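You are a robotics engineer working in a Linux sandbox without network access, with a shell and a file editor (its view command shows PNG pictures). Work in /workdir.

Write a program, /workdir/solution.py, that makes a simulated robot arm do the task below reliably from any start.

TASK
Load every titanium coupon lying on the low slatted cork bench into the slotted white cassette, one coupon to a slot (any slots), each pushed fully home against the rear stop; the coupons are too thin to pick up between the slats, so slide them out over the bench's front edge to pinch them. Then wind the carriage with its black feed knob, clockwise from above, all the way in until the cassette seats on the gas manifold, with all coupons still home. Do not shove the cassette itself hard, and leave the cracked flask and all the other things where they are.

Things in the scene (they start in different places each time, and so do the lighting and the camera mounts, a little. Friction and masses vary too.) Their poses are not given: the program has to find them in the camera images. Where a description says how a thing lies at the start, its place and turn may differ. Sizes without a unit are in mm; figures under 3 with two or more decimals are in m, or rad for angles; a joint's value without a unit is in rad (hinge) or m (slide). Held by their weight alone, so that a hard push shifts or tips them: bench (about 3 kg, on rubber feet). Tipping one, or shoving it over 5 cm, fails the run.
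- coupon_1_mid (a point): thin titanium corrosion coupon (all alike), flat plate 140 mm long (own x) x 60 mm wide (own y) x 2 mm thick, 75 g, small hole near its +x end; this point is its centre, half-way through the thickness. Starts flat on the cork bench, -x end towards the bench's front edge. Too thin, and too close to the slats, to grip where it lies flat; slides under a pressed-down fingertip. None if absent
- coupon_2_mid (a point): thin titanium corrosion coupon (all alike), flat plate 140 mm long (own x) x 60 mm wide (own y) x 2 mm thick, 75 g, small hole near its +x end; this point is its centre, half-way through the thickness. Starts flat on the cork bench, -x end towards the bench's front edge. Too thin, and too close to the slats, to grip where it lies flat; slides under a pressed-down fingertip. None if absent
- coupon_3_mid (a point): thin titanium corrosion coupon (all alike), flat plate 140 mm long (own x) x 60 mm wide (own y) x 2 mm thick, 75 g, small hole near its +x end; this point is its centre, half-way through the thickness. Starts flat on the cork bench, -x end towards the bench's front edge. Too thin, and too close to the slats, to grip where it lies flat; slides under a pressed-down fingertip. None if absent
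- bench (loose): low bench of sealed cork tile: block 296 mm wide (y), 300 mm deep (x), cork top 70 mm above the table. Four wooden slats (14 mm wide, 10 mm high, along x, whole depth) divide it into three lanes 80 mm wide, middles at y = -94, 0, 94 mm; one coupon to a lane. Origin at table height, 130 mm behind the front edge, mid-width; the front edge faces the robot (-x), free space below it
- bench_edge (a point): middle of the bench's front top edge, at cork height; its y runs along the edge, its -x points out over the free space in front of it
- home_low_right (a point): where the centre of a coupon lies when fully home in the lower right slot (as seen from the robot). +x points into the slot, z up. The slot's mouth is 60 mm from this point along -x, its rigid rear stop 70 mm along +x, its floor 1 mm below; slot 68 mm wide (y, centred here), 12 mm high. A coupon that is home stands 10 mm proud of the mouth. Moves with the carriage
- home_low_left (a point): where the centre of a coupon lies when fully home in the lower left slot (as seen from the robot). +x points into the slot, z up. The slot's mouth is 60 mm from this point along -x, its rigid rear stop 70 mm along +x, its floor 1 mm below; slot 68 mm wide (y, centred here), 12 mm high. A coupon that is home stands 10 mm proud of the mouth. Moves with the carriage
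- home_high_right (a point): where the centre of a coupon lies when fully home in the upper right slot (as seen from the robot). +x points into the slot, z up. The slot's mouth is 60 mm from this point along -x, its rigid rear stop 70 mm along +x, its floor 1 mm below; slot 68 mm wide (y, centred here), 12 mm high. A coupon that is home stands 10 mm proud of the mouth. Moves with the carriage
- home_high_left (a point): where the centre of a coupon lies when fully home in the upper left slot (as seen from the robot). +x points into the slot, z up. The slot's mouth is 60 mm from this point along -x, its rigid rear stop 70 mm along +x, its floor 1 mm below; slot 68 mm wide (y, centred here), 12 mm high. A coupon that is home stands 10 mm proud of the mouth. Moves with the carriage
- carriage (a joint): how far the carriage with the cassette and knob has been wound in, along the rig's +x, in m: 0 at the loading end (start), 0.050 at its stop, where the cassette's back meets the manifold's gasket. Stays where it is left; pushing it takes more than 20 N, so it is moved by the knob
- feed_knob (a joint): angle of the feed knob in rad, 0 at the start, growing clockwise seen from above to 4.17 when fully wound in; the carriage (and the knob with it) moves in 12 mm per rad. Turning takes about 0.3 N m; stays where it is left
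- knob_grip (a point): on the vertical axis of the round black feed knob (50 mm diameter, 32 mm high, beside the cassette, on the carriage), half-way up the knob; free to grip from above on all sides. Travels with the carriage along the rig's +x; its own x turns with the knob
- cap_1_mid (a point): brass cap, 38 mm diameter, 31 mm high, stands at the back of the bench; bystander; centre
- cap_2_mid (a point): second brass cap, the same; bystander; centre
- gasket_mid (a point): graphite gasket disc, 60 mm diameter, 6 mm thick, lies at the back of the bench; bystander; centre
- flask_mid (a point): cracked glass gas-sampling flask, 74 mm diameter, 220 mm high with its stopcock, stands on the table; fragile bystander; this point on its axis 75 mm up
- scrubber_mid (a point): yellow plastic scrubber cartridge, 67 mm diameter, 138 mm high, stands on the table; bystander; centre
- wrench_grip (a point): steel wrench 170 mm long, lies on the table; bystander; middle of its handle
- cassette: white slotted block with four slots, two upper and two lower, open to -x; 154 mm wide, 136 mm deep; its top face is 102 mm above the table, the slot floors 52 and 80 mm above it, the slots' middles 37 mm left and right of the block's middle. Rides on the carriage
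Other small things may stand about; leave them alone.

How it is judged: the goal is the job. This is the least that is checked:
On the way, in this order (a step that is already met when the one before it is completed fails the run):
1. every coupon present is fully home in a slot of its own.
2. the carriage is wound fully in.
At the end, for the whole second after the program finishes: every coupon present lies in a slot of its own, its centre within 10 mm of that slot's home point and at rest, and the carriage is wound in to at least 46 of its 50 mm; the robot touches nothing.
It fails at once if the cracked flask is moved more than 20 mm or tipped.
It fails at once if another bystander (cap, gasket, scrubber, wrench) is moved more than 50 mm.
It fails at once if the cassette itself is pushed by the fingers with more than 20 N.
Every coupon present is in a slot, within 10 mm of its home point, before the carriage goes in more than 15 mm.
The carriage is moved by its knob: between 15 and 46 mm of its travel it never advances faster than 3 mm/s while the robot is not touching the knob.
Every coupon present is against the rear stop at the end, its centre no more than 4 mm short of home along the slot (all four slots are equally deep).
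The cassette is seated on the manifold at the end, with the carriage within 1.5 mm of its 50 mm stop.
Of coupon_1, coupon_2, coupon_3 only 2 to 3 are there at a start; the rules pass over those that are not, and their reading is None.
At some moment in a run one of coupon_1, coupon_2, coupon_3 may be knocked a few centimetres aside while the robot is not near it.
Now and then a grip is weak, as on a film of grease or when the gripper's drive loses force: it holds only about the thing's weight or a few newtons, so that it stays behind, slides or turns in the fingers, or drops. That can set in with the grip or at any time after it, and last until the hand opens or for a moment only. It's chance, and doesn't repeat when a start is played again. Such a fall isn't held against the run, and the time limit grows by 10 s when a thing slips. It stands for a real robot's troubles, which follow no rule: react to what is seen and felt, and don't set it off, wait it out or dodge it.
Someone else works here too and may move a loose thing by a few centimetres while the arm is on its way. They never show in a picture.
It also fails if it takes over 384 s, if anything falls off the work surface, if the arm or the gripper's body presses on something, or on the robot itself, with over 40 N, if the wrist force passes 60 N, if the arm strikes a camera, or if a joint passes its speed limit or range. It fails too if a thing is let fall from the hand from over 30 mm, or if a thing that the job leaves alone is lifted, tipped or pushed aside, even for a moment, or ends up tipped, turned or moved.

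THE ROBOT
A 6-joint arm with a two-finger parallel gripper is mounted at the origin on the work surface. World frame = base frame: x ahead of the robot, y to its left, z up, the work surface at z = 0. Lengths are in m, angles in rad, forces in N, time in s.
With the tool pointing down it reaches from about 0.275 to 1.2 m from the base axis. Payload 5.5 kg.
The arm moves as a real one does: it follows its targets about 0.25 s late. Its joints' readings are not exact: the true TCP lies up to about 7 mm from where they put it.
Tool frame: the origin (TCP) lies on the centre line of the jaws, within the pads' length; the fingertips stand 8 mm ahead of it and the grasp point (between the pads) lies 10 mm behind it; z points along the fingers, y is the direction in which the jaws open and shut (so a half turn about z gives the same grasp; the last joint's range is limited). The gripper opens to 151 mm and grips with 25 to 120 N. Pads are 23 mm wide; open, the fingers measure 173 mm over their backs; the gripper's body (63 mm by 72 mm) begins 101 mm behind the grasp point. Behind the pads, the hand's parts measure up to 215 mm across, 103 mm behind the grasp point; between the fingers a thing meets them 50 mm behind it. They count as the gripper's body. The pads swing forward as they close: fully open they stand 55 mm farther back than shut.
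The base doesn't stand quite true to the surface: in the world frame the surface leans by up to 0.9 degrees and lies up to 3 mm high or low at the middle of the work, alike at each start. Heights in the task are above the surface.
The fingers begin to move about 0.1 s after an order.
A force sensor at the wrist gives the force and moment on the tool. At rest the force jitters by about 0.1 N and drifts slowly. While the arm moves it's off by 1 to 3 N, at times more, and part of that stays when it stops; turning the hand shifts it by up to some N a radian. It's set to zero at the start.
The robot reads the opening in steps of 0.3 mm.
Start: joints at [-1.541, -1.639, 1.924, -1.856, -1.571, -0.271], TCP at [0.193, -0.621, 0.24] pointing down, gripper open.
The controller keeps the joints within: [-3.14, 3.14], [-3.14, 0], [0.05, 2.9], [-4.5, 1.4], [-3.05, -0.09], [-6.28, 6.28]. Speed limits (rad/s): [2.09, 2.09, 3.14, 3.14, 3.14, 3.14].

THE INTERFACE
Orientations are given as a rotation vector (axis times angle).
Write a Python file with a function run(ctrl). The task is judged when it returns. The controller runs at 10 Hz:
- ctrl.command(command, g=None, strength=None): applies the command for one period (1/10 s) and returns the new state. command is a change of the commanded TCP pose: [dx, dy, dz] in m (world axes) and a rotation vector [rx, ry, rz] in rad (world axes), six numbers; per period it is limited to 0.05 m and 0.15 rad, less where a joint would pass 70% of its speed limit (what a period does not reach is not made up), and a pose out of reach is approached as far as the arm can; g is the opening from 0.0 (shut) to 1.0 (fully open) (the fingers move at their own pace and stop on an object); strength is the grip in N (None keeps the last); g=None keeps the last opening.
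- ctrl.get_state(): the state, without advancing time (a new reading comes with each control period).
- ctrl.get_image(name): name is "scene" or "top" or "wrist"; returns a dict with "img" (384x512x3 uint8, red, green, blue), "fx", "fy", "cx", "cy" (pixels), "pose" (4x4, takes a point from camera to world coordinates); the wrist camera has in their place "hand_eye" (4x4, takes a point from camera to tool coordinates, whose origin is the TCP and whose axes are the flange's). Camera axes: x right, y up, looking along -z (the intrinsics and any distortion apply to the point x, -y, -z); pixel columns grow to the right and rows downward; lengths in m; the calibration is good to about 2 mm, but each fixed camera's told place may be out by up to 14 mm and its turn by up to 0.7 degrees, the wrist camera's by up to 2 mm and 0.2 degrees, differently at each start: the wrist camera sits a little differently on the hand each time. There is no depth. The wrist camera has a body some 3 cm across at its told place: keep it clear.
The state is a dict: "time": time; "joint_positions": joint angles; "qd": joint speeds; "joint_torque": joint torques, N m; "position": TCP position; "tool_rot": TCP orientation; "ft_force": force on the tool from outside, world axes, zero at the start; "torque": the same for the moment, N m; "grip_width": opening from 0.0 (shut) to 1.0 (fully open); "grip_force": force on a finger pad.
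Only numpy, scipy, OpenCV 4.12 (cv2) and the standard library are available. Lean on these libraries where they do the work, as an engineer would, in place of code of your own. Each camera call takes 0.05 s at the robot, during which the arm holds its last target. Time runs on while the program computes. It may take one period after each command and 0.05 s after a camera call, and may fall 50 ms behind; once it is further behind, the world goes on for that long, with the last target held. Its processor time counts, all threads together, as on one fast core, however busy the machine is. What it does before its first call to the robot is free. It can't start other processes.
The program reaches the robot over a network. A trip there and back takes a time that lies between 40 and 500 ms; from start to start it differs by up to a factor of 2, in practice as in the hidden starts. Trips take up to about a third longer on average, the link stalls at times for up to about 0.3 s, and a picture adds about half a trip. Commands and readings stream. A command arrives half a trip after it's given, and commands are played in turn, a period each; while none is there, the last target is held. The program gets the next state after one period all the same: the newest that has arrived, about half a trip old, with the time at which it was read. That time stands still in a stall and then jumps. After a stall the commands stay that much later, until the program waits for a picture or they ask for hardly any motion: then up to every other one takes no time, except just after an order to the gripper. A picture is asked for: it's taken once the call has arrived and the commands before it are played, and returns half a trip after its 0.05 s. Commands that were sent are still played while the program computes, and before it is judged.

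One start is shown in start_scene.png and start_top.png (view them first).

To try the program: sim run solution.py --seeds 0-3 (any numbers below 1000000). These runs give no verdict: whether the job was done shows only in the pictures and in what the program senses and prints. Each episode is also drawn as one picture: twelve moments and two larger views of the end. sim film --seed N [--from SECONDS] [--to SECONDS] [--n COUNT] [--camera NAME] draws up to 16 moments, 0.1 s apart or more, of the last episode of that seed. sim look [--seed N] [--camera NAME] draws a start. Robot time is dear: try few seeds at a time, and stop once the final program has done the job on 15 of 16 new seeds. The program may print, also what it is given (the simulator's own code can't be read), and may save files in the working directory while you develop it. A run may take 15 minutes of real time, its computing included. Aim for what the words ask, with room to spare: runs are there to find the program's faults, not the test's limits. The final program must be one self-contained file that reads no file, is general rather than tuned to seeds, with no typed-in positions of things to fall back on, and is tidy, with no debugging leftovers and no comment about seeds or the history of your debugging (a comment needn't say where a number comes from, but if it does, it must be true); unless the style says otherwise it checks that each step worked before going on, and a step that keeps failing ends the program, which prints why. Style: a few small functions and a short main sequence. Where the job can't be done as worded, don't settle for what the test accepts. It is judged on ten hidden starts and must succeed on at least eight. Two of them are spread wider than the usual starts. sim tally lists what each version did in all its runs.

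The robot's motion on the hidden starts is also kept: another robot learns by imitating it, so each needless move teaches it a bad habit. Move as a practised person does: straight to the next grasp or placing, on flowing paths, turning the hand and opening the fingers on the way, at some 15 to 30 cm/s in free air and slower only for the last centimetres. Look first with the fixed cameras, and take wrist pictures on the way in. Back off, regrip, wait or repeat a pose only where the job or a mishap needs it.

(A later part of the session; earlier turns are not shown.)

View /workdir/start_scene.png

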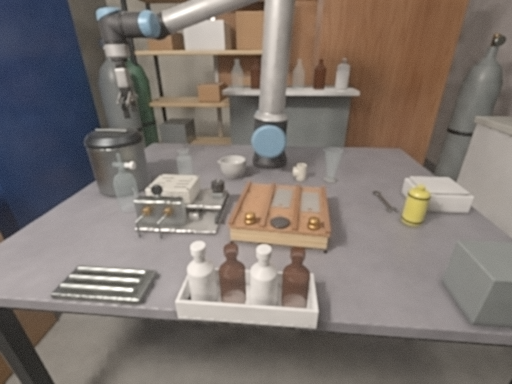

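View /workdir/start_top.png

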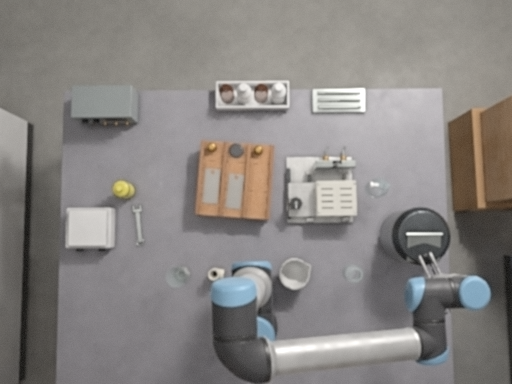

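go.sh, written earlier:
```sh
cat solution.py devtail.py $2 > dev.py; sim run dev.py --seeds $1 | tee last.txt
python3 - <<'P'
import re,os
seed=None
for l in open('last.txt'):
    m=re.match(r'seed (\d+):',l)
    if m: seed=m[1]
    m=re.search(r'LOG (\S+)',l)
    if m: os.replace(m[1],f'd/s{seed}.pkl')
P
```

```bash
cd /workdir && cat solution.py
```

```bash
cd /workdir && cat go.sh devtail.py inj1.py inj2.py rd.py; sim tally | tail -40
```

```text
"""Load the titanium coupons into the cassette and wind the carriage onto the manifold.

Each coupon is drawn over the bench's edge under the shut fingertips, pinched across its
width, fed into a slot and pushed home. A pose is (x, y, z, yaw, pitch), pitch raising its
x axis. The hand's pose has the wrist camera on its +x side and the fingers along its -z.
"""
import copy

import cv2
import numpy as np
from scipy.ndimage import maximum_filter1d
from scipy.optimize import least_squares
from scipy.spatial.transform import Rotation

cv2.setNumThreads(1)

# The things. Bench, cassette, knob and coupon have their poses at the middle of their top faces.
COUPON, THICKNESS = np.array([0.140, 0.060]), 0.002
BENCH, BENCH_TOP = np.array([0.300, 0.296]), 0.070
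LANES, SLATS, SLAT_WIDTH, SLAT_HEIGHT = (-0.094, 0, 0.094), (-0.141, -0.047, 0.047, 0.141), 0.014, 0.010
CASSETTE, CASSETTE_TOP = np.array([0.136, 0.154]), 0.102
SLOT_Y, LOW_FLOOR, HIGH_FLOOR, PROUD = 0.037, 0.052, 0.080, 0.010
VENT = np.array([0.005, 0.045])
VENTS = [(x, y) for x in (-0.0375, -0.0125, 0.0125, 0.0375) for y in (-SLOT_Y, SLOT_Y)]
KNOB_RADIUS, KNOB_DOT, KNOB_FROM_CASSETTE = 0.024, 0.0055, (-0.017, 0.162)
RIG, RIG_FROM_CASSETTE = np.array([0.28, 0.29]), (0.05, 0.055)
TRAVEL, FEED = 0.050, 0.012

# The hand and how it works.
FULL_GAP, LINK, TIP, PAD_FRONT = 0.151, 0.080, 0.008, 0.0114
PINCH_GAP, LOOSE_GAP, HELD_GAP = 0.086, 0.070, 0.058
FIRM, LIGHT, WEAK = 40, 25, 20
PERIOD, MAX_STEP, FAST, TURN_RATE = 0.1, 0.03, 0.26, 1.1
OVERHANG, PRESS_AT, GRIP_AT, PUSH_PITCH = 0.058, 0.008, -0.030, 0.15
CARRY_HEIGHT, BASE_CLEARANCE = 0.125, 0.33
DOWN = np.array([0, 0, -1.0])
TRIES = 4


class Failed(Exception):
    """The job cannot go on."""


# ---------------------------------------------------------------- geometry

def axes(pose):
    return Rotation.from_euler("ZY", [pose[3], -pose[4]]).as_matrix()


def place(pose, local):
    return np.asarray(local) @ axes(pose).T + pose[:3]


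def relative(pose, world):
    return (np.asarray(world)[..., :3] - pose[:3]) @ axes(pose)


def shifted(pose, x=0.0, y=0.0, z=0.0, yaw=0.0, pitch=0.0):
    """The pose moved along its levelled axes, and turned."""
    return pose + np.r_[place(pose * [0, 0, 0, 1, 0], [x, y, z]), yaw, pitch]


def at_height(pose, z):
    return np.r_[pose[:2], z, pose[3:]]


def inside(grid, size, centre=(0, 0)):
    return (np.abs(grid[..., :2] - centre) < np.asarray(size) / 2).all(-1)


def square(half, cell):
    a = np.arange(-round(half / cell), round(half / cell) + 1) * cell
    return np.stack(np.meshgrid(a, a, [0.0], indexing="ij"), -1)[:, :, 0]


def outline(size, centre=(0, 0), z=0.0, sides="fblr", step=0.004):
    """Rows of point and direction along a rectangle's front (-x), back, left and right sides."""
    rows = []
    for side in sides:
        out = np.array({"f": (-1, 0), "b": (1, 0), "l": (0, 1), "r": (0, -1)}[side])
        along = np.abs(out[::-1])
        length = along @ size - 0.004
        for t in np.linspace(-length / 2, length / 2, int(length / step) + 1):
            rows.append([*(centre + out * size / 2 + along * t), z, *along, 0])
    return np.array(rows)


def ring(radius, count):
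    a = np.linspace(0, 2 * np.pi, count, endpoint=False)
    return np.c_[radius * np.cos(a), radius * np.sin(a), 0 * a, -np.sin(a), np.cos(a), 0 * a]


def tip_reach(gap):
    """How far the fingertips stand ahead of the TCP at this opening."""
    return TIP - LINK + np.sqrt(LINK ** 2 - gap ** 2 / 4)


def mouth_of(cassette, slot):
    """Pose of the middle of a slot's floor at its mouth; a slot is (y, floor height)."""
    return shifted(cassette, -CASSETTE[0] / 2, slot[0], slot[1] - CASSETTE_TOP)


# ---------------------------------------------------------------- pictures

class View:
    """A picture with its camera's pose and a mask of the pixels to be used."""

    def __init__(self, shot, camera):
        self.img, self.camera = shot["img"].astype(np.float32), camera
        self.focal, self.centre = np.array([shot["fx"], -shot["fy"]]), np.array([shot["cx"], shot["cy"]])
        self.clear = np.ones(self.img.shape[:2], np.float32)

    def project(self, points):
        p = (points - self.camera[:3, 3]) @ self.camera[:3, :3]
        return self.centre + self.focal * p[..., :2] / -p[..., 2:]

    def masked(self, corners, keep=False):
        """This view without (or with only) the convex region spanned by the points."""
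        region, view = np.zeros_like(self.clear), copy.copy(self)
        cv2.fillConvexPoly(region, cv2.convexHull(self.project(corners).round().astype(np.int32)), 1)
        view.clear = self.clear * (region if keep else 1 - region)
        return view


def sample(img, uv):
    return cv2.remap(img, uv.astype(np.float32), None, cv2.INTER_LINEAR)


def cork(img):
    """+1 where the picture has the bench's orange, -1 elsewhere."""
    red, green, blue = cv2.split(img)
    warm = (red - blue > 0.09 * (red + green + blue + 10)) & (green - blue < 0.68 * (red - blue))
    return np.where(warm, 1, -1).astype(np.float32)


def detail(img, width):
    return cv2.GaussianBlur(img, (0, 0), 0.7) - cv2.GaussianBlur(img, (0, 0), width)


def contrast(img, width):
    """Towards +1 where the picture is lighter than its surroundings, -1 where darker."""
    return np.tanh(20 * detail(np.log(img.mean(-1) + 10), width))


def match(view, feature, draw, size, guess, reach, cell, degrees):
    """Best (score, pose) of a drawn pattern in a bird's-eye view of the feature image."""
    grid, patch = square(reach + size, cell), square(size, cell)
    plan = sample(feature * view.clear, view.project(place(guess, grid)))
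    best, border = (-np.inf, guess), len(patch) // 2
    for yaw in np.radians(degrees):
        pattern = draw(relative(np.array([0, 0, 0, yaw, 0]), patch)).astype(np.float32)
        scores = cv2.matchTemplate(plan, pattern / np.abs(pattern).sum(), cv2.TM_CCORR)
        _, score, _, (j, i) = cv2.minMaxLoc(scores)
        if score > best[0]:
            best = score, shifted(guess, *grid[i + border, j + border], yaw=yaw)
    return best


def fit_edges(view, img, model, pose, free, reaches):
    """Move the pose's free coordinates until the model lies on the edges within reach (pixels).

    Returns the pose and the share of the visible model points that lie on an edge.
    """
    soft = cv2.GaussianBlur(img, (0, 0), 0.8)
    basis = np.eye(5)[free]
    for reach in reaches:
        uv = view.project(place(pose, model[:, :3]))
        along = view.project(place(pose, model[:, :3] + 0.001 * model[:, 3:])) - uv
        along = (along / np.linalg.norm(along, axis=1, keepdims=True))[:, None]
        normal = along[..., ::-1] * [1, -1]
        probe = uv[:, None] + np.arange(-reach, reach + 0.1, 0.25)[:, None] * normal
        seen = (sample(view.clear, probe) > 0.99).all(1)
        if seen.sum() < 10:
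            return pose, 0.0
        jump = sum(sample(soft, probe + k * along + normal) - sample(soft, probe + k * along - normal)
                   for k in (-2, 0, 2))
        edge = probe[np.arange(len(uv)), np.linalg.norm(np.atleast_3d(jump), axis=-1).argmax(1)]

        def misfit(change):
            moved = view.project(place(pose + change @ basis, model[:, :3]))
            return ((moved - edge) * normal[:, 0]).sum(1)[seen]

        change = least_squares(lambda c: np.r_[misfit(c), 20 * c], np.zeros(len(free)), loss="cauchy",
                               f_scale=reach / 5, x_scale=0.01, max_nfev=12).x
        share = (np.abs(misfit(change)) < 1).mean()
        pose = pose + change @ basis
    return pose, share


# ---------------------------------------------------------------- finding the things

def draw_bench(grid):
    slats = np.any([inside(grid, (BENCH[0], SLAT_WIDTH), (0, y)) for y in SLATS], 0)
    return 1.5 * inside(grid, BENCH) + slats - 1.0 * inside(grid, BENCH + 0.030)


def draw_coupon_on_cork(grid):
    return inside(grid, COUPON + 0.016) - 2.0 * inside(grid, COUPON)


def draw_coupon_rim(grid):
    return 2.0 * inside(grid, COUPON) - inside(grid, COUPON + 0.012) - inside(grid, COUPON - 0.012)


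def draw_cassette(grid):
    vents = np.any([inside(grid, VENT, v) for v in VENTS], 0)
    knob = np.linalg.norm(grid[..., :2] - KNOB_FROM_CASSETTE, axis=-1) < KNOB_RADIUS
    return detail(0.4 * inside(grid, CASSETTE) - vents - knob, 0.008 / np.linalg.norm(grid[1, 0] - grid[0, 0]))


def draw_knob(grid):
    r = np.linalg.norm(grid, axis=-1)
    return 4.0 * (r < KNOB_DOT) - 2.0 * (r < KNOB_RADIUS) + (r < KNOB_RADIUS + 0.007)


def survey(top):
    """From the top camera: rough poses of bench and cassette, and each coupon's (x, lane) on the bench."""
    ahead, degrees, orange = np.array([0.65, 0, 0, 0, 0]), range(-60, 61, 4), cork(top.img)
    score, bench = match(top, orange, draw_bench, 0.24, at_height(ahead, BENCH_TOP), 0.5, 0.005, degrees)
    if score < 0.35:
        raise Failed("the top camera does not see the bench")
    bench, _ = fit_edges(top, orange, outline(BENCH), bench, [0, 1, 3], (4, 3))
    score, cassette = match(top, contrast(top.img, 2), draw_cassette, 0.2, at_height(ahead, CASSETTE_TOP),
                            0.45, 0.003, degrees)
    if score < 0.3:
        raise Failed("the top camera does not see the cassette")
    spots = {lane: spot_in_lane(top, bench, lane) for lane in LANES}
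    coupons = [(relative(bench, spot)[0], lane) for lane, spot in spots.items() if spot is not None]
    if not coupons:
        raise Failed("the top camera sees no coupon on the bench")
    return bench, cassette, coupons


def choose_slots(top, cassette, side, count):
    """The upper slots, and before them if need be the lower one with the emptier table in front."""
    def clutter(y):
        ground = place(mouth_of(cassette, (y, LOW_FLOOR)), square(0.065, 0.004) - [0.115, 0, 0])
        return np.abs(sample(detail(top.img.mean(-1), 2), top.project(ground))).mean()

    slots = [(min(SLOT_Y, -SLOT_Y, key=clutter), LOW_FLOOR), (side * SLOT_Y, HIGH_FLOOR), (-side * SLOT_Y, HIGH_FLOOR)]
    return slots[-count:]


def spot_in_lane(view, bench, lane):
    view = view.masked(place(bench, outline(np.array([0.25, 0.11]), (-0.025, lane))[:, :3]), keep=True)
    score, coupon = match(view, cork(view.img), draw_coupon_on_cork, 0.085, shifted(bench, -0.06, lane, THICKNESS),
                          0.09, 0.002, range(-9, 10, 3))
    print("spot", score)
    return coupon if score > 0.3 else None


def fit_bench(view, rough):
    edges = np.vstack([outline(BENCH, sides="f"), outline(BENCH, z=SLAT_HEIGHT, sides="lr", step=0.008)])
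    return fit_edges(view, view.img[..., 0] - view.img[..., 2], edges, rough, [0, 1, 3], (10, 5, 3))


def find_bench(view, guess):
    _, rough = match(view, cork(view.img), draw_bench, 0.19, guess, 0.06, 0.003, range(-12, 13, 3))
    bench, share = fit_bench(view, rough)
    print("bench", bench, share)
    return bench if share > 0.3 else None


def find_in_lane(view, bench, lane):
    """The coupon's pose, its height judged from its length, or None."""
    coupon = spot_in_lane(view, bench, lane)
    if coupon is None:
        return None
    coupon, _ = fit_edges(view, view.img[..., 0] - view.img[..., 2], outline(COUPON), coupon, [0, 1, 3], (8, 4))
    edges = np.vstack([outline(COUPON, sides="fb", step=0.001), outline(COUPON, sides="lr", step=0.006)])
    coupon, share = fit_edges(view, view.img, edges, coupon, [0, 1, 2, 3], (3, 2.5))
    print("coupon", coupon, relative(bench, coupon), share)
    return coupon if share > 0.5 else None


def find_on_table(view, scene, near, reach):
    """Pose of a coupon lying on the table, where it may look lighter or darker, or None."""
    for pose, size, centre, top in (scene.bench, BENCH, (0, 0), BENCH_TOP), (scene.cassette, RIG, RIG_FROM_CASSETTE, CASSETTE_TOP):
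        view = view.masked(place(pose, np.vstack([outline(size, centre, z)[:, :3] for z in (0, -top)])))
    guess, edges = np.r_[near[:2], scene.table + THICKNESS, near[3], 0], outline(COUPON)
    for sign in 1, -1:
        _, coupon = match(view, sign * contrast(view.img, 4), draw_coupon_rim, 0.085, guess, reach, 0.003,
                          range(-90, 90, 4))
        coupon, share = fit_edges(view, view.img, edges, coupon, [0, 1, 2, 3], (6, 4, 4))
        visible = sample(view.clear, view.project(place(coupon, edges[None, :, :3]))).mean()
        print("table", sign, _, coupon, share, visible)
        if share > 0.75 and visible > 0.7 and abs(coupon[2] - guess[2]) < 0.015:
            return coupon
    return None


def find_cassette(view, guess, reach):
    _, rough = match(view, contrast(view.img, 7), draw_cassette, 0.2, guess, reach, 0.002, range(-6, 7, 3))
    edges = np.vstack([outline(CASSETTE)] + [outline(VENT, v, step=0.008) for v in VENTS])
    cassette, share = fit_edges(view, view.img, edges, rough, [0, 1, 2, 3], (4, 3, 2.5))
    print("cassette", cassette, share)
    return cassette if share > 0.7 else None


def find_knob(view, cassette):
    """The knob's place in the cassette's frame."""
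    _, knob = match(view, contrast(view.img, 12), draw_knob, 0.034, shifted(cassette, *KNOB_FROM_CASSETTE),
                    0.015, 0.001, [0])
    edges = np.vstack([ring(KNOB_RADIUS, 40), ring(KNOB_DOT, 24)])
    knob, share = fit_edges(view, view.img, edges, knob, [0, 1], (3, 2.5))
    print("knob", relative(cassette, knob), share)
    if share < 0.3:
        raise Failed("the wrist camera does not see the knob")
    return relative(cassette, knob)


def coupon_end(view, mouth):
    """(Clearness, distance from the mouth) of the likeliest coupon end before a slot."""
    out, across = np.arange(0, 0.08, 0.0005), np.arange(-0.04, 0.04, 0.0005)
    uv = view.project(place(mouth, np.stack(np.meshgrid(-out, across, [THICKNESS], indexing="ij"), -1)[:, :, 0]))
    plan = cv2.GaussianBlur(sample(view.img, uv), (0, 0), 1.5)
    rise, sideways = (g * sample(view.clear, uv)[..., None] for g in np.gradient(plan, axis=(0, 1)))
    end = np.percentile(np.linalg.norm(rise[:, np.abs(across) < 0.024], axis=-1), 30, axis=1)
    sides = np.linalg.norm(cv2.blur(sideways, (1, 12), anchor=(0, 11)), axis=-1)
    left, right = (sides[:, np.abs(across - y) < 0.005].max(1) for y in (COUPON[1] / 2, -COUPON[1] / 2))
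    streaks = sides[:, np.abs(across) < 0.022].max(1)
    score = np.minimum(end, np.sqrt(left * right) - streaks) * (out > 0.007) * (end == maximum_filter1d(end, 7))
    return score.max(), out[score.argmax()]


# ---------------------------------------------------------------- the arm

def tool_rotation(pose):
    return Rotation.from_euler("ZYX", [pose[3], -pose[4], np.pi])


class Arm:
    def __init__(self, ctrl):
        self.ctrl, self.state = ctrl, ctrl.get_state()
        yaw = Rotation.from_rotvec(self.state["tool_rot"]).as_euler("ZYX")[0]
        self.target = np.r_[self.state["position"], yaw, 0]
        self.exit = []             # legs that take the hand clear, flown as the start of the next glide
        self.trim = np.zeros(2)    # the wrist camera's error along the hand's x and y, learnt on the way
< truncated lines 339-438 >
...hat from nearby, until find(view) gives something."""
        for aside in (0, 0, 0), (0.02, 0.04, 0.03), (0, -0.04, 0.06):
            view = self.look(shifted(pose, *aside), gap)
            found = find(view)
            if found is not None:
                return view, found
        raise Failed(f"the wrist camera does not see the {name}")

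    def holding(self, expected, pitch_limit, reach=3, upto=COUPON[0]):
        """The coupon's pose in the hand's frame, or None if it is gone or has swung away from expected."""
        view, edges = self.picture(), outline(COUPON)
        guess = np.r_[place(self.pose, expected[:3]), self.pose[3:] + expected[3:]]
        coupon, share = fit_edges(view, view.img, edges[edges[:, 0] < upto], guess, [0, 1, 2, 3, 4], (reach, 3, 3))
        held = np.r_[relative(self.pose, coupon), coupon[3:] - self.pose[3:]]
        print("held", held, share, self.state["grip_force"])
        return held if self.has_coupon and share > 0.62 and abs(held[4] - expected[4]) < pitch_limit else None


# ---------------------------------------------------------------- taking a coupon

def slide_out(arm, bench, coupon, lane, margin):
    """Press on the coupon and draw it along its lane until it overhangs; returns its height."""
    press = arm.corrected(shifted(coupon, PRESS_AT, z=TIP))
    arm.glide((shifted(press, z=0.020), 0.2, 0), (shifted(press, z=margin), 0.06))
    if arm.feel(DOWN, margin + 0.007) is None:
        raise Failed("the fingertips do not feel the coupon")
    print("touch", arm.pose[2] - press[2])
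    start = arm.target
    end = arm.corrected(shifted(bench, (COUPON[0] - BENCH[0]) / 2 - OVERHANG + PRESS_AT, lane))
    steps = int(np.linalg.norm((end - start)[:2]) / 0.07 / PERIOD) + 4
    for share in (1 - np.cos(np.linspace(0, np.pi, steps + 1)[1:])) / 2:
        arm.lean_on(start + share * (end - start), DOWN, 0.0008)
    for _ in range(15):
        if np.linalg.norm((arm.pose - end)[:2]) < 0.004:
            break
        arm.lean_on(end, DOWN, 0.0008)
    arm.exit = [(shifted(arm.target, z=0.018), 0.1)]
    return arm.pose[2] - TIP


def pinch_and_lift(arm, depth, strength):
    """Close on the coupon, whose top is depth above the TCP, and lift; None if that does not hold."""
    grip = arm.target
    arm.set_fingers(0, strength)
    arm.glide((shifted(grip, z=0.024), 0.1))
    arm.settle(0.012)
    held = arm.holding(np.array([-GRIP_AT, 0, depth, 0, 0]), 0.06, reach=8)
    if held is not None and arm.state["grip_force"] > WEAK:
        return held
    print("the pinch did not hold")
    if arm.has_coupon:
        arm.glide((shifted(grip, z=0.003), 0.06))
        arm.settle(0.002)
    arm.set_fingers(LOOSE_GAP)
    arm.exit = [(shifted(arm.target, z=0.06), 0.15)]
    return None


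def take_from_lane(arm, scene, x, lane):
    """Returns (whether the coupon was there, its pose in the hand or None)."""
    view, scene.bench = arm.search(shifted(scene.bench, x - 0.040, lane, 0.13), 0,
                                   lambda v: find_bench(v, scene.bench), "bench")
    coupon = find_in_lane(view, scene.bench, lane)
    if coupon is None:
        return False, None
    if scene.bench_touched:
        coupon[2] = scene.bench[2] + THICKNESS
    else:
        scene.bench = fit_bench(view, at_height(scene.bench, coupon[2] - THICKNESS))[0]
    top = slide_out(arm, scene.bench, coupon, lane, 0.002 if scene.bench_touched else 0.0045)
    scene.bench[2], scene.bench_touched = top - THICKNESS, True
    grip = arm.corrected(shifted(scene.bench, (COUPON[0] - BENCH[0]) / 2 - OVERHANG + GRIP_AT, lane, THICKNESS - 0.008))
    arm.glide((shifted(grip, -0.008, z=0.034), 0.15, PINCH_GAP), (shifted(grip, -0.003, z=0.01), 0.1), (grip, 0.1))
    arm.settle(0.004)
    held = pinch_and_lift(arm, 0.008, FIRM)
    if held is not None:
        out = at_height(shifted(arm.target, -0.095), scene.table + CARRY_HEIGHT)
        out[0] = max(out[0], min(BASE_CLEARANCE, arm.target[0]))
        arm.exit = [(out, 0.2)]
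    return True, held


def seek_on_table(arm, scene, places):
    """Look for a fallen coupon from high above each place in turn, then closely; its pose or None."""
    for near in places:
        arm.exit = [(at_height(arm.target, max(arm.target[2], scene.table + CARRY_HEIGHT)), 0.2)]
        high = np.r_[max(near[0], BASE_CLEARANCE), near[1], scene.table + 0.34, scene.cassette[3], 0]
        coupon = find_on_table(arm.look(high, LOOSE_GAP), scene, high, 0.25)
        if coupon is not None:
            coupon = find_on_table(arm.look(shifted(coupon, GRIP_AT, z=0.14), LOOSE_GAP), scene, coupon, 0.02)
        if coupon is not None:
            return coupon
    return None


def take_from_table(arm, scene, places):
    """Pinch a fallen coupon with the fingertips on the table; returns as take_from_lane does."""
    coupon = seek_on_table(arm, scene, places)
    if coupon is None:
        return False, None
    grip = at_height(arm.corrected(shifted(coupon, GRIP_AT)), scene.table + tip_reach(LOOSE_GAP))
    clear = arm.glide((shifted(grip, z=0.03), 0.12), (shifted(grip, z=0.007), 0.04), until=lambda: arm.state["grip_force"] > 1)
    if not clear or arm.feel(DOWN, 0.014, lead=0.0007) is None:
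        raise Failed("the fingers cannot get down beside the fallen coupon")
    arm.step(shifted(arm.pose, z=tip_reach(HELD_GAP) - tip_reach(LOOSE_GAP) + 0.0001))
    arm.settle(0.0005)
    held = pinch_and_lift(arm, THICKNESS - tip_reach(HELD_GAP), LIGHT)
    if held is not None:
        arm.exit = [(at_height(arm.target, scene.table + CARRY_HEIGHT + 0.02), 0.2)]
    return True, held


def lay_down(arm, scene):
    """Lay a coupon that has swung in the fingers flat on the table, crosswise in front of the rig."""
    spot = at_height(shifted(scene.cassette, -0.152, 0.04, yaw=np.pi / 2), scene.table)
    back = at_height(shifted(arm.target, -0.02), scene.table + CARRY_HEIGHT)
    arc = [(shifted(spot, x, z=z), 0.06) for x, z in ((0, 0.099), (-0.05, 0.087), (-0.08, 0.058), (-0.095, 0.008))]
    arm.step(arm.target, 0, LIGHT)
    arm.glide((shifted(arm.target, -0.02), 0.08), (back, 0.1), (shifted(spot, z=CARRY_HEIGHT), 0.1), *arc)
    arm.settle(0.002)
    arm.set_fingers(LOOSE_GAP)


# ---------------------------------------------------------------- loading the cassette

def hand_for(held, mouth, depth, height):
    """The hand's pose that puts the held coupon level, its far end depth into the slot and height above its floor."""
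    turned = np.r_[0, 0, 0, mouth[3:] - held[3:]]
    centre = place(mouth, [depth - COUPON[0] / 2, 0, height + THICKNESS / 2])
    return np.r_[centre - place(turned, held[:3]), turned[3:]]


def carry(arm, scene, held, mouth):
    """Bring the coupon before the slot, round the front of bench and rig so that a slip lands on bare table."""
    start, end = arm.exit[-1][0], at_height(hand_for(held, mouth, -0.015, 0), scene.table + CARRY_HEIGHT)
    corners = np.vstack([place(scene.bench, [[-0.24, -0.17, 0], [-0.24, 0.17, 0]]),
                         place(scene.cassette, [[-0.18, -0.11, 0], [-0.18, 0.2, 0]])])
    via, bulge = [], 0.02
    for x, y, _ in corners:
        share = (y - start[1]) / (end[1] - start[1])
        pose = start + share * (end - start)
        if 0 < share < 1 and pose[0] - max(x, BASE_CLEARANCE) > bulge:
            bulge = pose[0] - max(x, BASE_CLEARANCE)
            via = [(pose - [bulge, 0, 0, 0, 0], FAST)]
    if not arm.glide(*via, (end, FAST), until=lambda: arm.gap < HELD_GAP - 0.006):
        return None
    seen = arm.holding(held, 0.10)
    return seen if seen is None or abs(seen[4] - held[4]) > 0.04 else (seen + held) / 2


def insert(arm, held, mouth):
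    """Feed the coupon in as far as the fingers allow and let go; how far it then stands proud, or None."""
    def blocked():
        return (rest - arm.state["ft_force"]) @ axes(mouth)[:, 0] > 9

    rest, depth = arm.state["ft_force"], COUPON[0] / 2 + held[0] - 0.0235 + arm.trim[0]
    entered = arm.glide((hand_for(held, mouth, -0.015, 0.006), 0.15), (hand_for(held, mouth, 0.012, 0.006), 0.03),
                        until=blocked)
    if not entered or arm.holding(held, 0.07, upto=0.045) is None:
        return None
    if not arm.glide((hand_for(held, mouth, depth, 0.004), 0.1), until=blocked):
        return None
    arm.settle(0.006)
    arm.set_fingers(LOOSE_GAP)
    return COUPON[0] - depth


def pushing_pose(arm, mouth, proud):
    return shifted(mouth, arm.trim[0] - proud - PAD_FRONT, arm.trim[1], 0.001, pitch=PUSH_PITCH)


def push_home(arm, mouth, proud):
    """Get behind the coupon's end and push it with the shut fingertips until the stop is felt."""
    for _ in range(TRIES):
        margin = 0.0022 if arm.trimmed else 0.0035
        arm.glide((pushing_pose(arm, mouth, proud + 0.015), 0.2))
        arm.settle(0.012)
        free = arm.glide((pushing_pose(arm, mouth, proud + 0.003), 0.05, 0), (pushing_pose(arm, mouth, PROUD + 0.015), 0.09),
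                         (pushing_pose(arm, mouth, PROUD + margin), 0.04), until=lambda: arm.state["grip_force"] > 3)
        gone = arm.feel(axes(mouth)[:, 0], margin + 0.006) if free else -np.inf
        print("push", gone, margin)
        if gone is None:
            raise Failed("the fingertips do not feel a coupon at the slot's mouth")
        if gone - margin > -0.004:
            arm.trim[0] += (gone - margin) * (0.5 if arm.trimmed else 1)
            arm.trimmed = True
            arm.exit = [(shifted(arm.target, -0.012), 0.1), (shifted(arm.target, -0.025, z=0.15 - HIGH_FLOOR), FAST)]
            return
        arm.set_fingers(LOOSE_GAP)
        proud += 0.025
    raise Failed("the coupon does not go home")


def load_coupon(arm, scene, x, lane, slot):
    mouth, on_bench = mouth_of(scene.cassette, slot), True
    for _ in range(TRIES + 2):
        if on_bench:
            there, held = take_from_lane(arm, scene, x, lane)
        else:
            places = arm.pose, shifted(scene.bench, -0.25, lane), shifted(mouth, -0.12, 0.05)
            there, held = take_from_table(arm, scene, places)
        x = -0.09
        if held is None:
            on_bench = on_bench if there else not on_bench
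            continue
        arm.trim[1] = held[0] * held[3] - held[1]
        held = carry(arm, scene, held, mouth)
        proud = None if held is None else insert(arm, held, mouth)
        if proud is not None:
            return push_home(arm, mouth, proud)
        print("the coupon slipped")
        if arm.has_coupon:
            lay_down(arm, scene)
        on_bench = False
    raise Failed("a coupon could not be brought into its slot")


# ---------------------------------------------------------------- winding in

def turn_knob(arm, knob, turned):
    """Turn the knob on from its angle, following the carriage and yielding to side load; True if a stop is felt."""
    grip = shifted(knob, z=-0.018)

    def hand(z=0.0):
        return shifted(grip, turned * FEED, z=z, yaw=-turned)

    arm.glide((hand(0.045), FAST, LOOSE_GAP), (hand(), 0.1))
    arm.settle(0.003)
    force, torque = arm.state["ft_force"], arm.state["torque"][2]
    arm.set_fingers(0)
    rate, stopped, efforts = 0.0, False, []
    while turned < TRAVEL / FEED + 0.35:
        load = arm.state["ft_force"] - force
        efforts.append(arm.state["torque"][2] - torque)
        stopped = efforts[-1] > 1.0
        slipping = len(efforts) > 10 and (arm.state["grip_force"] < WEAK or max(efforts[-3:]) < 0.04)
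        if stopped or slipping or np.linalg.norm(load) > 35:
            break
        eased = 0.8 * np.interp(np.linalg.norm(load[:2]), (12, 28), (1, 0.2))
        rate = min(rate + 0.2, eased, max(0.15, 2 * (TRAVEL / FEED - 0.05 - turned)))
        turned += rate * PERIOD
        grip[:3] += [8e-6, 8e-6, 2e-6] * load
        arm.step(hand())
    print("turned", turned, stopped)
    arm.set_fingers(LOOSE_GAP)
    arm.exit = [(shifted(arm.target, z=0.06), 0.15)]
    return stopped


def reseat(arm, view, seen, cassette, slots):
    """Push home again each coupon that the picture shows standing out, upper ones first."""
    for slot in slots[::-1]:
        clearness, proud = coupon_end(view, mouth_of(seen, slot))
        print("proud", slot, clearness, proud)
        if clearness > 1.2 and proud > PROUD + 0.003:
            mouth = mouth_of(cassette, slot)
            arm.exit.append((at_height(pushing_pose(arm, mouth, proud + 0.025), cassette[2] + 0.04), FAST, LOOSE_GAP))
            push_home(arm, mouth, proud + 0.010)


def wind_in(arm, cassette, slots):
    """Wind the carriage to its stop, looking before and after that every coupon is home."""
    view, seen = arm.search(shifted(cassette, -0.12, 0.07, 0.085, pitch=PUSH_PITCH), LOOSE_GAP,
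                            lambda v: find_cassette(v, cassette, 0.012), "cassette")
    start = arm.corrected(cassette)
    knob, travel = shifted(start, *find_knob(view, seen)), 0.0
    reseat(arm, view, seen, cassette, slots)
    for _ in range(TRIES):
        stopped = turn_knob(arm, knob, travel / FEED)
        guess = shifted(start, relative(knob, arm.pose)[0])
        over = np.r_[place(guess, [-CASSETTE[0] / 2, 0, 0.10]), arm.target[3], 0]
        view, seen = arm.search(shifted(over, -0.055), LOOSE_GAP, lambda v: find_cassette(v, guess, 0.012), "cassette")
        travel = relative(start, arm.corrected(seen))[0]
        print("travel", travel)
        if stopped and travel > TRAVEL - 0.003:
            return reseat(arm, view, seen, shifted(cassette, TRAVEL), slots)
    raise Failed("the knob does not wind the carriage to its stop")


# ---------------------------------------------------------------- the job

class Scene:
    """What is known of where the things are, from the top camera and a first wrist picture of the cassette."""

    def __init__(self, arm):
        shot = arm.ctrl.get_image("top")
        top = View(shot, shot["pose"])
        self.bench, rough, coupons = survey(top)
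        side = np.sign(relative(rough, self.bench)[1])
        self.coupons = sorted(coupons, key=lambda c: side * c[1])
        self.slots = choose_slots(top, rough, side, len(coupons))
        above = shifted(rough, -0.055, z=0.15)
        rise = arm.target + 0.3 * (above - arm.target) * [0.7, 1, 0, 1, 0] + [0, 0, 0.07, 0, 0]
        arm.exit = [(rise, FAST, 0)]
        _, self.cassette = arm.search(above, 0, lambda v: find_cassette(v, rough, 0.06), "cassette")
        self.bench[:3] += (self.cassette - rough)[:3]
        self.table, self.bench_touched = self.cassette[2] - CASSETTE_TOP, False


def run(ctrl):
    arm = Arm(ctrl)
    try:
        scene = Scene(arm)
        for (x, lane), slot in zip(scene.coupons, scene.slots):
            load_coupon(arm, scene, x, lane, slot)
        wind_in(arm, scene.cassette, scene.slots)
        print("done:", len(scene.slots), "coupons home, carriage wound in")
    except Failed as why:
        print("stopped:", why)
    arm.glide()
```

```text
cat solution.py devtail.py $2 > dev.py; sim run dev.py --seeds $1 | tee last.txt
python3 - <<'P'
import re,os
seed=None
for l in open('last.txt'):
    m=re.match(r'seed (\d+):',l)
    if m: seed=m[1]
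    m=re.search(r'LOG (\S+)',l)
    if m: os.replace(m[1],f'd/s{seed}.pkl')
P

import pickle as _p, hashlib as _h, time as _t
np.set_printoptions(precision=4,suppress=True,linewidth=160)
_run=run
class _C:
    def __init__(s,c): s.c=c; s.f=None
    def w(s,*a): _p.dump(a,s.f); s.f.flush()
    def command(s,cmd,g=None,strength=None):
        import sys
        st=s.c.command(cmd,g,strength); fr=sys._getframe(1); n=[]
        while fr and fr.f_code.co_name not in('load_coupon','run'): n.append(fr.f_code.co_name); fr=fr.f_back
        s.w('cmd',n[::-1],np.array(cmd),g,st); return st
    def get_state(s): return s.c.get_state()
    def get_image(s,n):
        im=s.c.get_image(n)
        if s.f is None:
            nm='d/log_%s.pkl'%_h.md5(im['img'].tobytes()).hexdigest()[:8]; print('LOG',nm); s.f=open(nm,'wb')
        s.w('img',n,im,s.c.get_state()); return im
def run(ctrl): _run(_C(ctrl))
# inject: first carry -> drop, third carry -> pivot
_oc=_C.command; _S={'n':0,'k':0,'in':False}
PLAN={1:(10,.075,4),3:(8,.0599,5)}
def _cmd(s,cmd,g=None,strength=None):
    import sys
    fr=sys._getframe(1);n=[]
    while fr: n.append(fr.f_code.co_name);fr=fr.f_back
    inn='carry' in n
    if inn and not _S['in']: _S['n']+=1;_S['k']=0
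    _S['in']=inn;_S['k']+=1
    if _S['n'] in PLAN:
        a,gap,d=PLAN[_S['n']]
        if _S['k']==a: g=gap/.151;print('INJECT',gap)
        if _S['k']==a+d: g=0
    return _oc(s,cmd,g,strength)
_C.command=_cmd
_oc=_C.command; _S={}
def _cmd(s,cmd,g=None,strength=None):
    import sys
    fr=sys._getframe(1);n=[]
    while fr: n.append(fr.f_code.co_name);fr=fr.f_back
    for f in ('carry','pinch_and_lift','turn_knob'):
        d=_S.setdefault(f,[0,0,False]); inn=f in n
        if inn and not d[2]: d[0]+=1;d[1]=0
        d[2]=inn;d[1]+=1
    c,p,t=_S['carry'],_S['pinch_and_lift'],_S['turn_knob']
    if p[0]==1 and p[2] and g==0: g=.0599/.151
    if c[0]==1 and c[1]==7: g=.05993/.151;print('INJECT hang')
    if c[0]==1 and c[1]==17: g=0
    if t[0]==1 and t[1]==45: g=.0505/.151;print('INJECT knob')
    return _oc(s,cmd,g,strength)
_C.command=_cmd
_ph=push_home;_n=[0]
def push_home(arm,mouth,proud):
    _n[0]+=1
    if _n[0] not in(1,3): return _ph(arm,mouth,proud)
    left={1:.035,3:.016}[_n[0]]
    arm.glide((pushing_pose(arm, mouth, proud + 0.015), 0.2));arm.settle(.012)
    arm.glide((pushing_pose(arm, mouth, proud + 0.003), 0.05, 0),(pushing_pose(arm, mouth, left), 0.05));arm.settle(.001)
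    arm.exit = [(shifted(arm.target, -0.012), 0.1), (shifted(arm.target, -0.025, z=0.08), FAST)]
_rs=reseat;_m=[0]
def reseat(arm,view,seen,cassette,slots):
    _m[0]+=1
    if _m[0]==1:
        print('pre',[coupon_end(view,mouth_of(seen,s)) for s in slots]); return _rs(arm,view,seen,cassette,slots[2:])
    _rs(arm,view,seen,cassette,slots)
import pickle,cv2,numpy as np,sys
np.set_printoptions(precision=4,suppress=True,linewidth=160)
def load(seed):
    f=open(f'd/s{seed}.pkl','rb');L=[]
    try:
        while 1: L.append(pickle.load(f))
    except (EOFError,pickle.UnpicklingError): return L
def sheet(ims,w=4,out='m.png'):
    ims=list(ims);ims+=[ims[0]*0]*(-len(ims)%w);cv2.imwrite(out,np.vstack([np.hstack(ims[i:i+w]) for i in range(0,len(ims),w)]))
if __name__=='__main__':
    L=load(sys.argv[1]); sheet([e[2]['img'][...,::-1] for e in L if e[0]=='img'])
    last=None;grp=[]
    for e in L:
        k='/'.join(e[1][:-1]) if e[0]=='cmd' else 'IMG'
        k=k.replace('/lean_on','').replace('/settle','')
        if k!=last: grp.append((k,[]))
        last=k;grp[-1][1].append(e[-1])
        if len(sys.argv)>2 and sys.argv[2] in k: s=e[-1];print(k,round(s['time'],2),(s['position']*1000).round(2),s['ft_force'].round(1),s['torque'].round(2),round(s['grip_width']*151,1),round(s['grip_force'],1),s['joint_positions'][5].round(3))
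    if len(sys.argv)<3:
      for k,S in grp: print(f"{S[0]['time']:6.1f} {k:40s} n={len(S):3d} F={max(np.linalg.norm(s['ft_force']) for s in S):5.1f} gf={min(s['grip_force'] for s in S):.1f}..{max(s['grip_force'] for s in S):.1f} w={S[-1]['grip_width']*151:.1f} q3={max(s['joint_positions'][2] for s in S):.2f}")
versions 1-2: 2 runs
version 3, e2.py: 1 runs, on seeds 0; peak wrist force 60 N, highest fall 0 mm, largest shift of a thing to be left alone 0 mm
version 4, e2.py: 1 runs, on seeds 0; peak wrist force 60 N, highest fall 0 mm, largest shift of a thing to be left alone 0 mm
version 5, e2.py: 1 runs, on seeds 0; peak wrist force 25 N, highest fall 1 mm, largest shift of a thing to be left alone 0 mm
version 6, dev.py: 1 runs, on seeds 0; peak wrist force 60 N, highest fall 10 mm, largest shift of a thing to be left alone 0 mm
version 7, dev.py: 3 runs, on seeds 0-2; peak wrist force 22 N, highest fall 1 mm, largest shift of a thing to be left alone 0 mm
version 8, dev.py: 2 runs, on seeds 0-1; peak wrist force 46 N, highest fall 1 mm, largest shift of a thing to be left alone 0 mm
version 9, dev.py: 1 runs, on seeds 1; peak wrist force 16 N, highest fall 26 mm, largest shift of a thing to be left alone 0 mm
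version 10, dev.py: 1 runs, on seeds 1; peak wrist force 35 N, highest fall 27 mm, largest shift of a thing to be left alone 4 mm
version 11, dev.py: 1 runs, on seeds 3; peak wrist force 61 N, highest fall 33 mm, largest shift of a thing to be left alone 0 mm
version 12, dev.py: 1 runs, on seeds 3; peak wrist force 20 N, highest fall 26 mm, largest shift of a thing to be left alone 0 mm
version 13, dev.py: 6 runs, on seeds 4-9; peak wrist force 23 N, highest fall 4 mm, largest shift of a thing to be left alone 0 mm
version 14, dev.py: 7 runs, on seeds 4-6,10-13; peak wrist force 40 N, highest fall 36 mm, largest shift of a thing to be left alone 11 mm
The program as it stands hasn't run.
```

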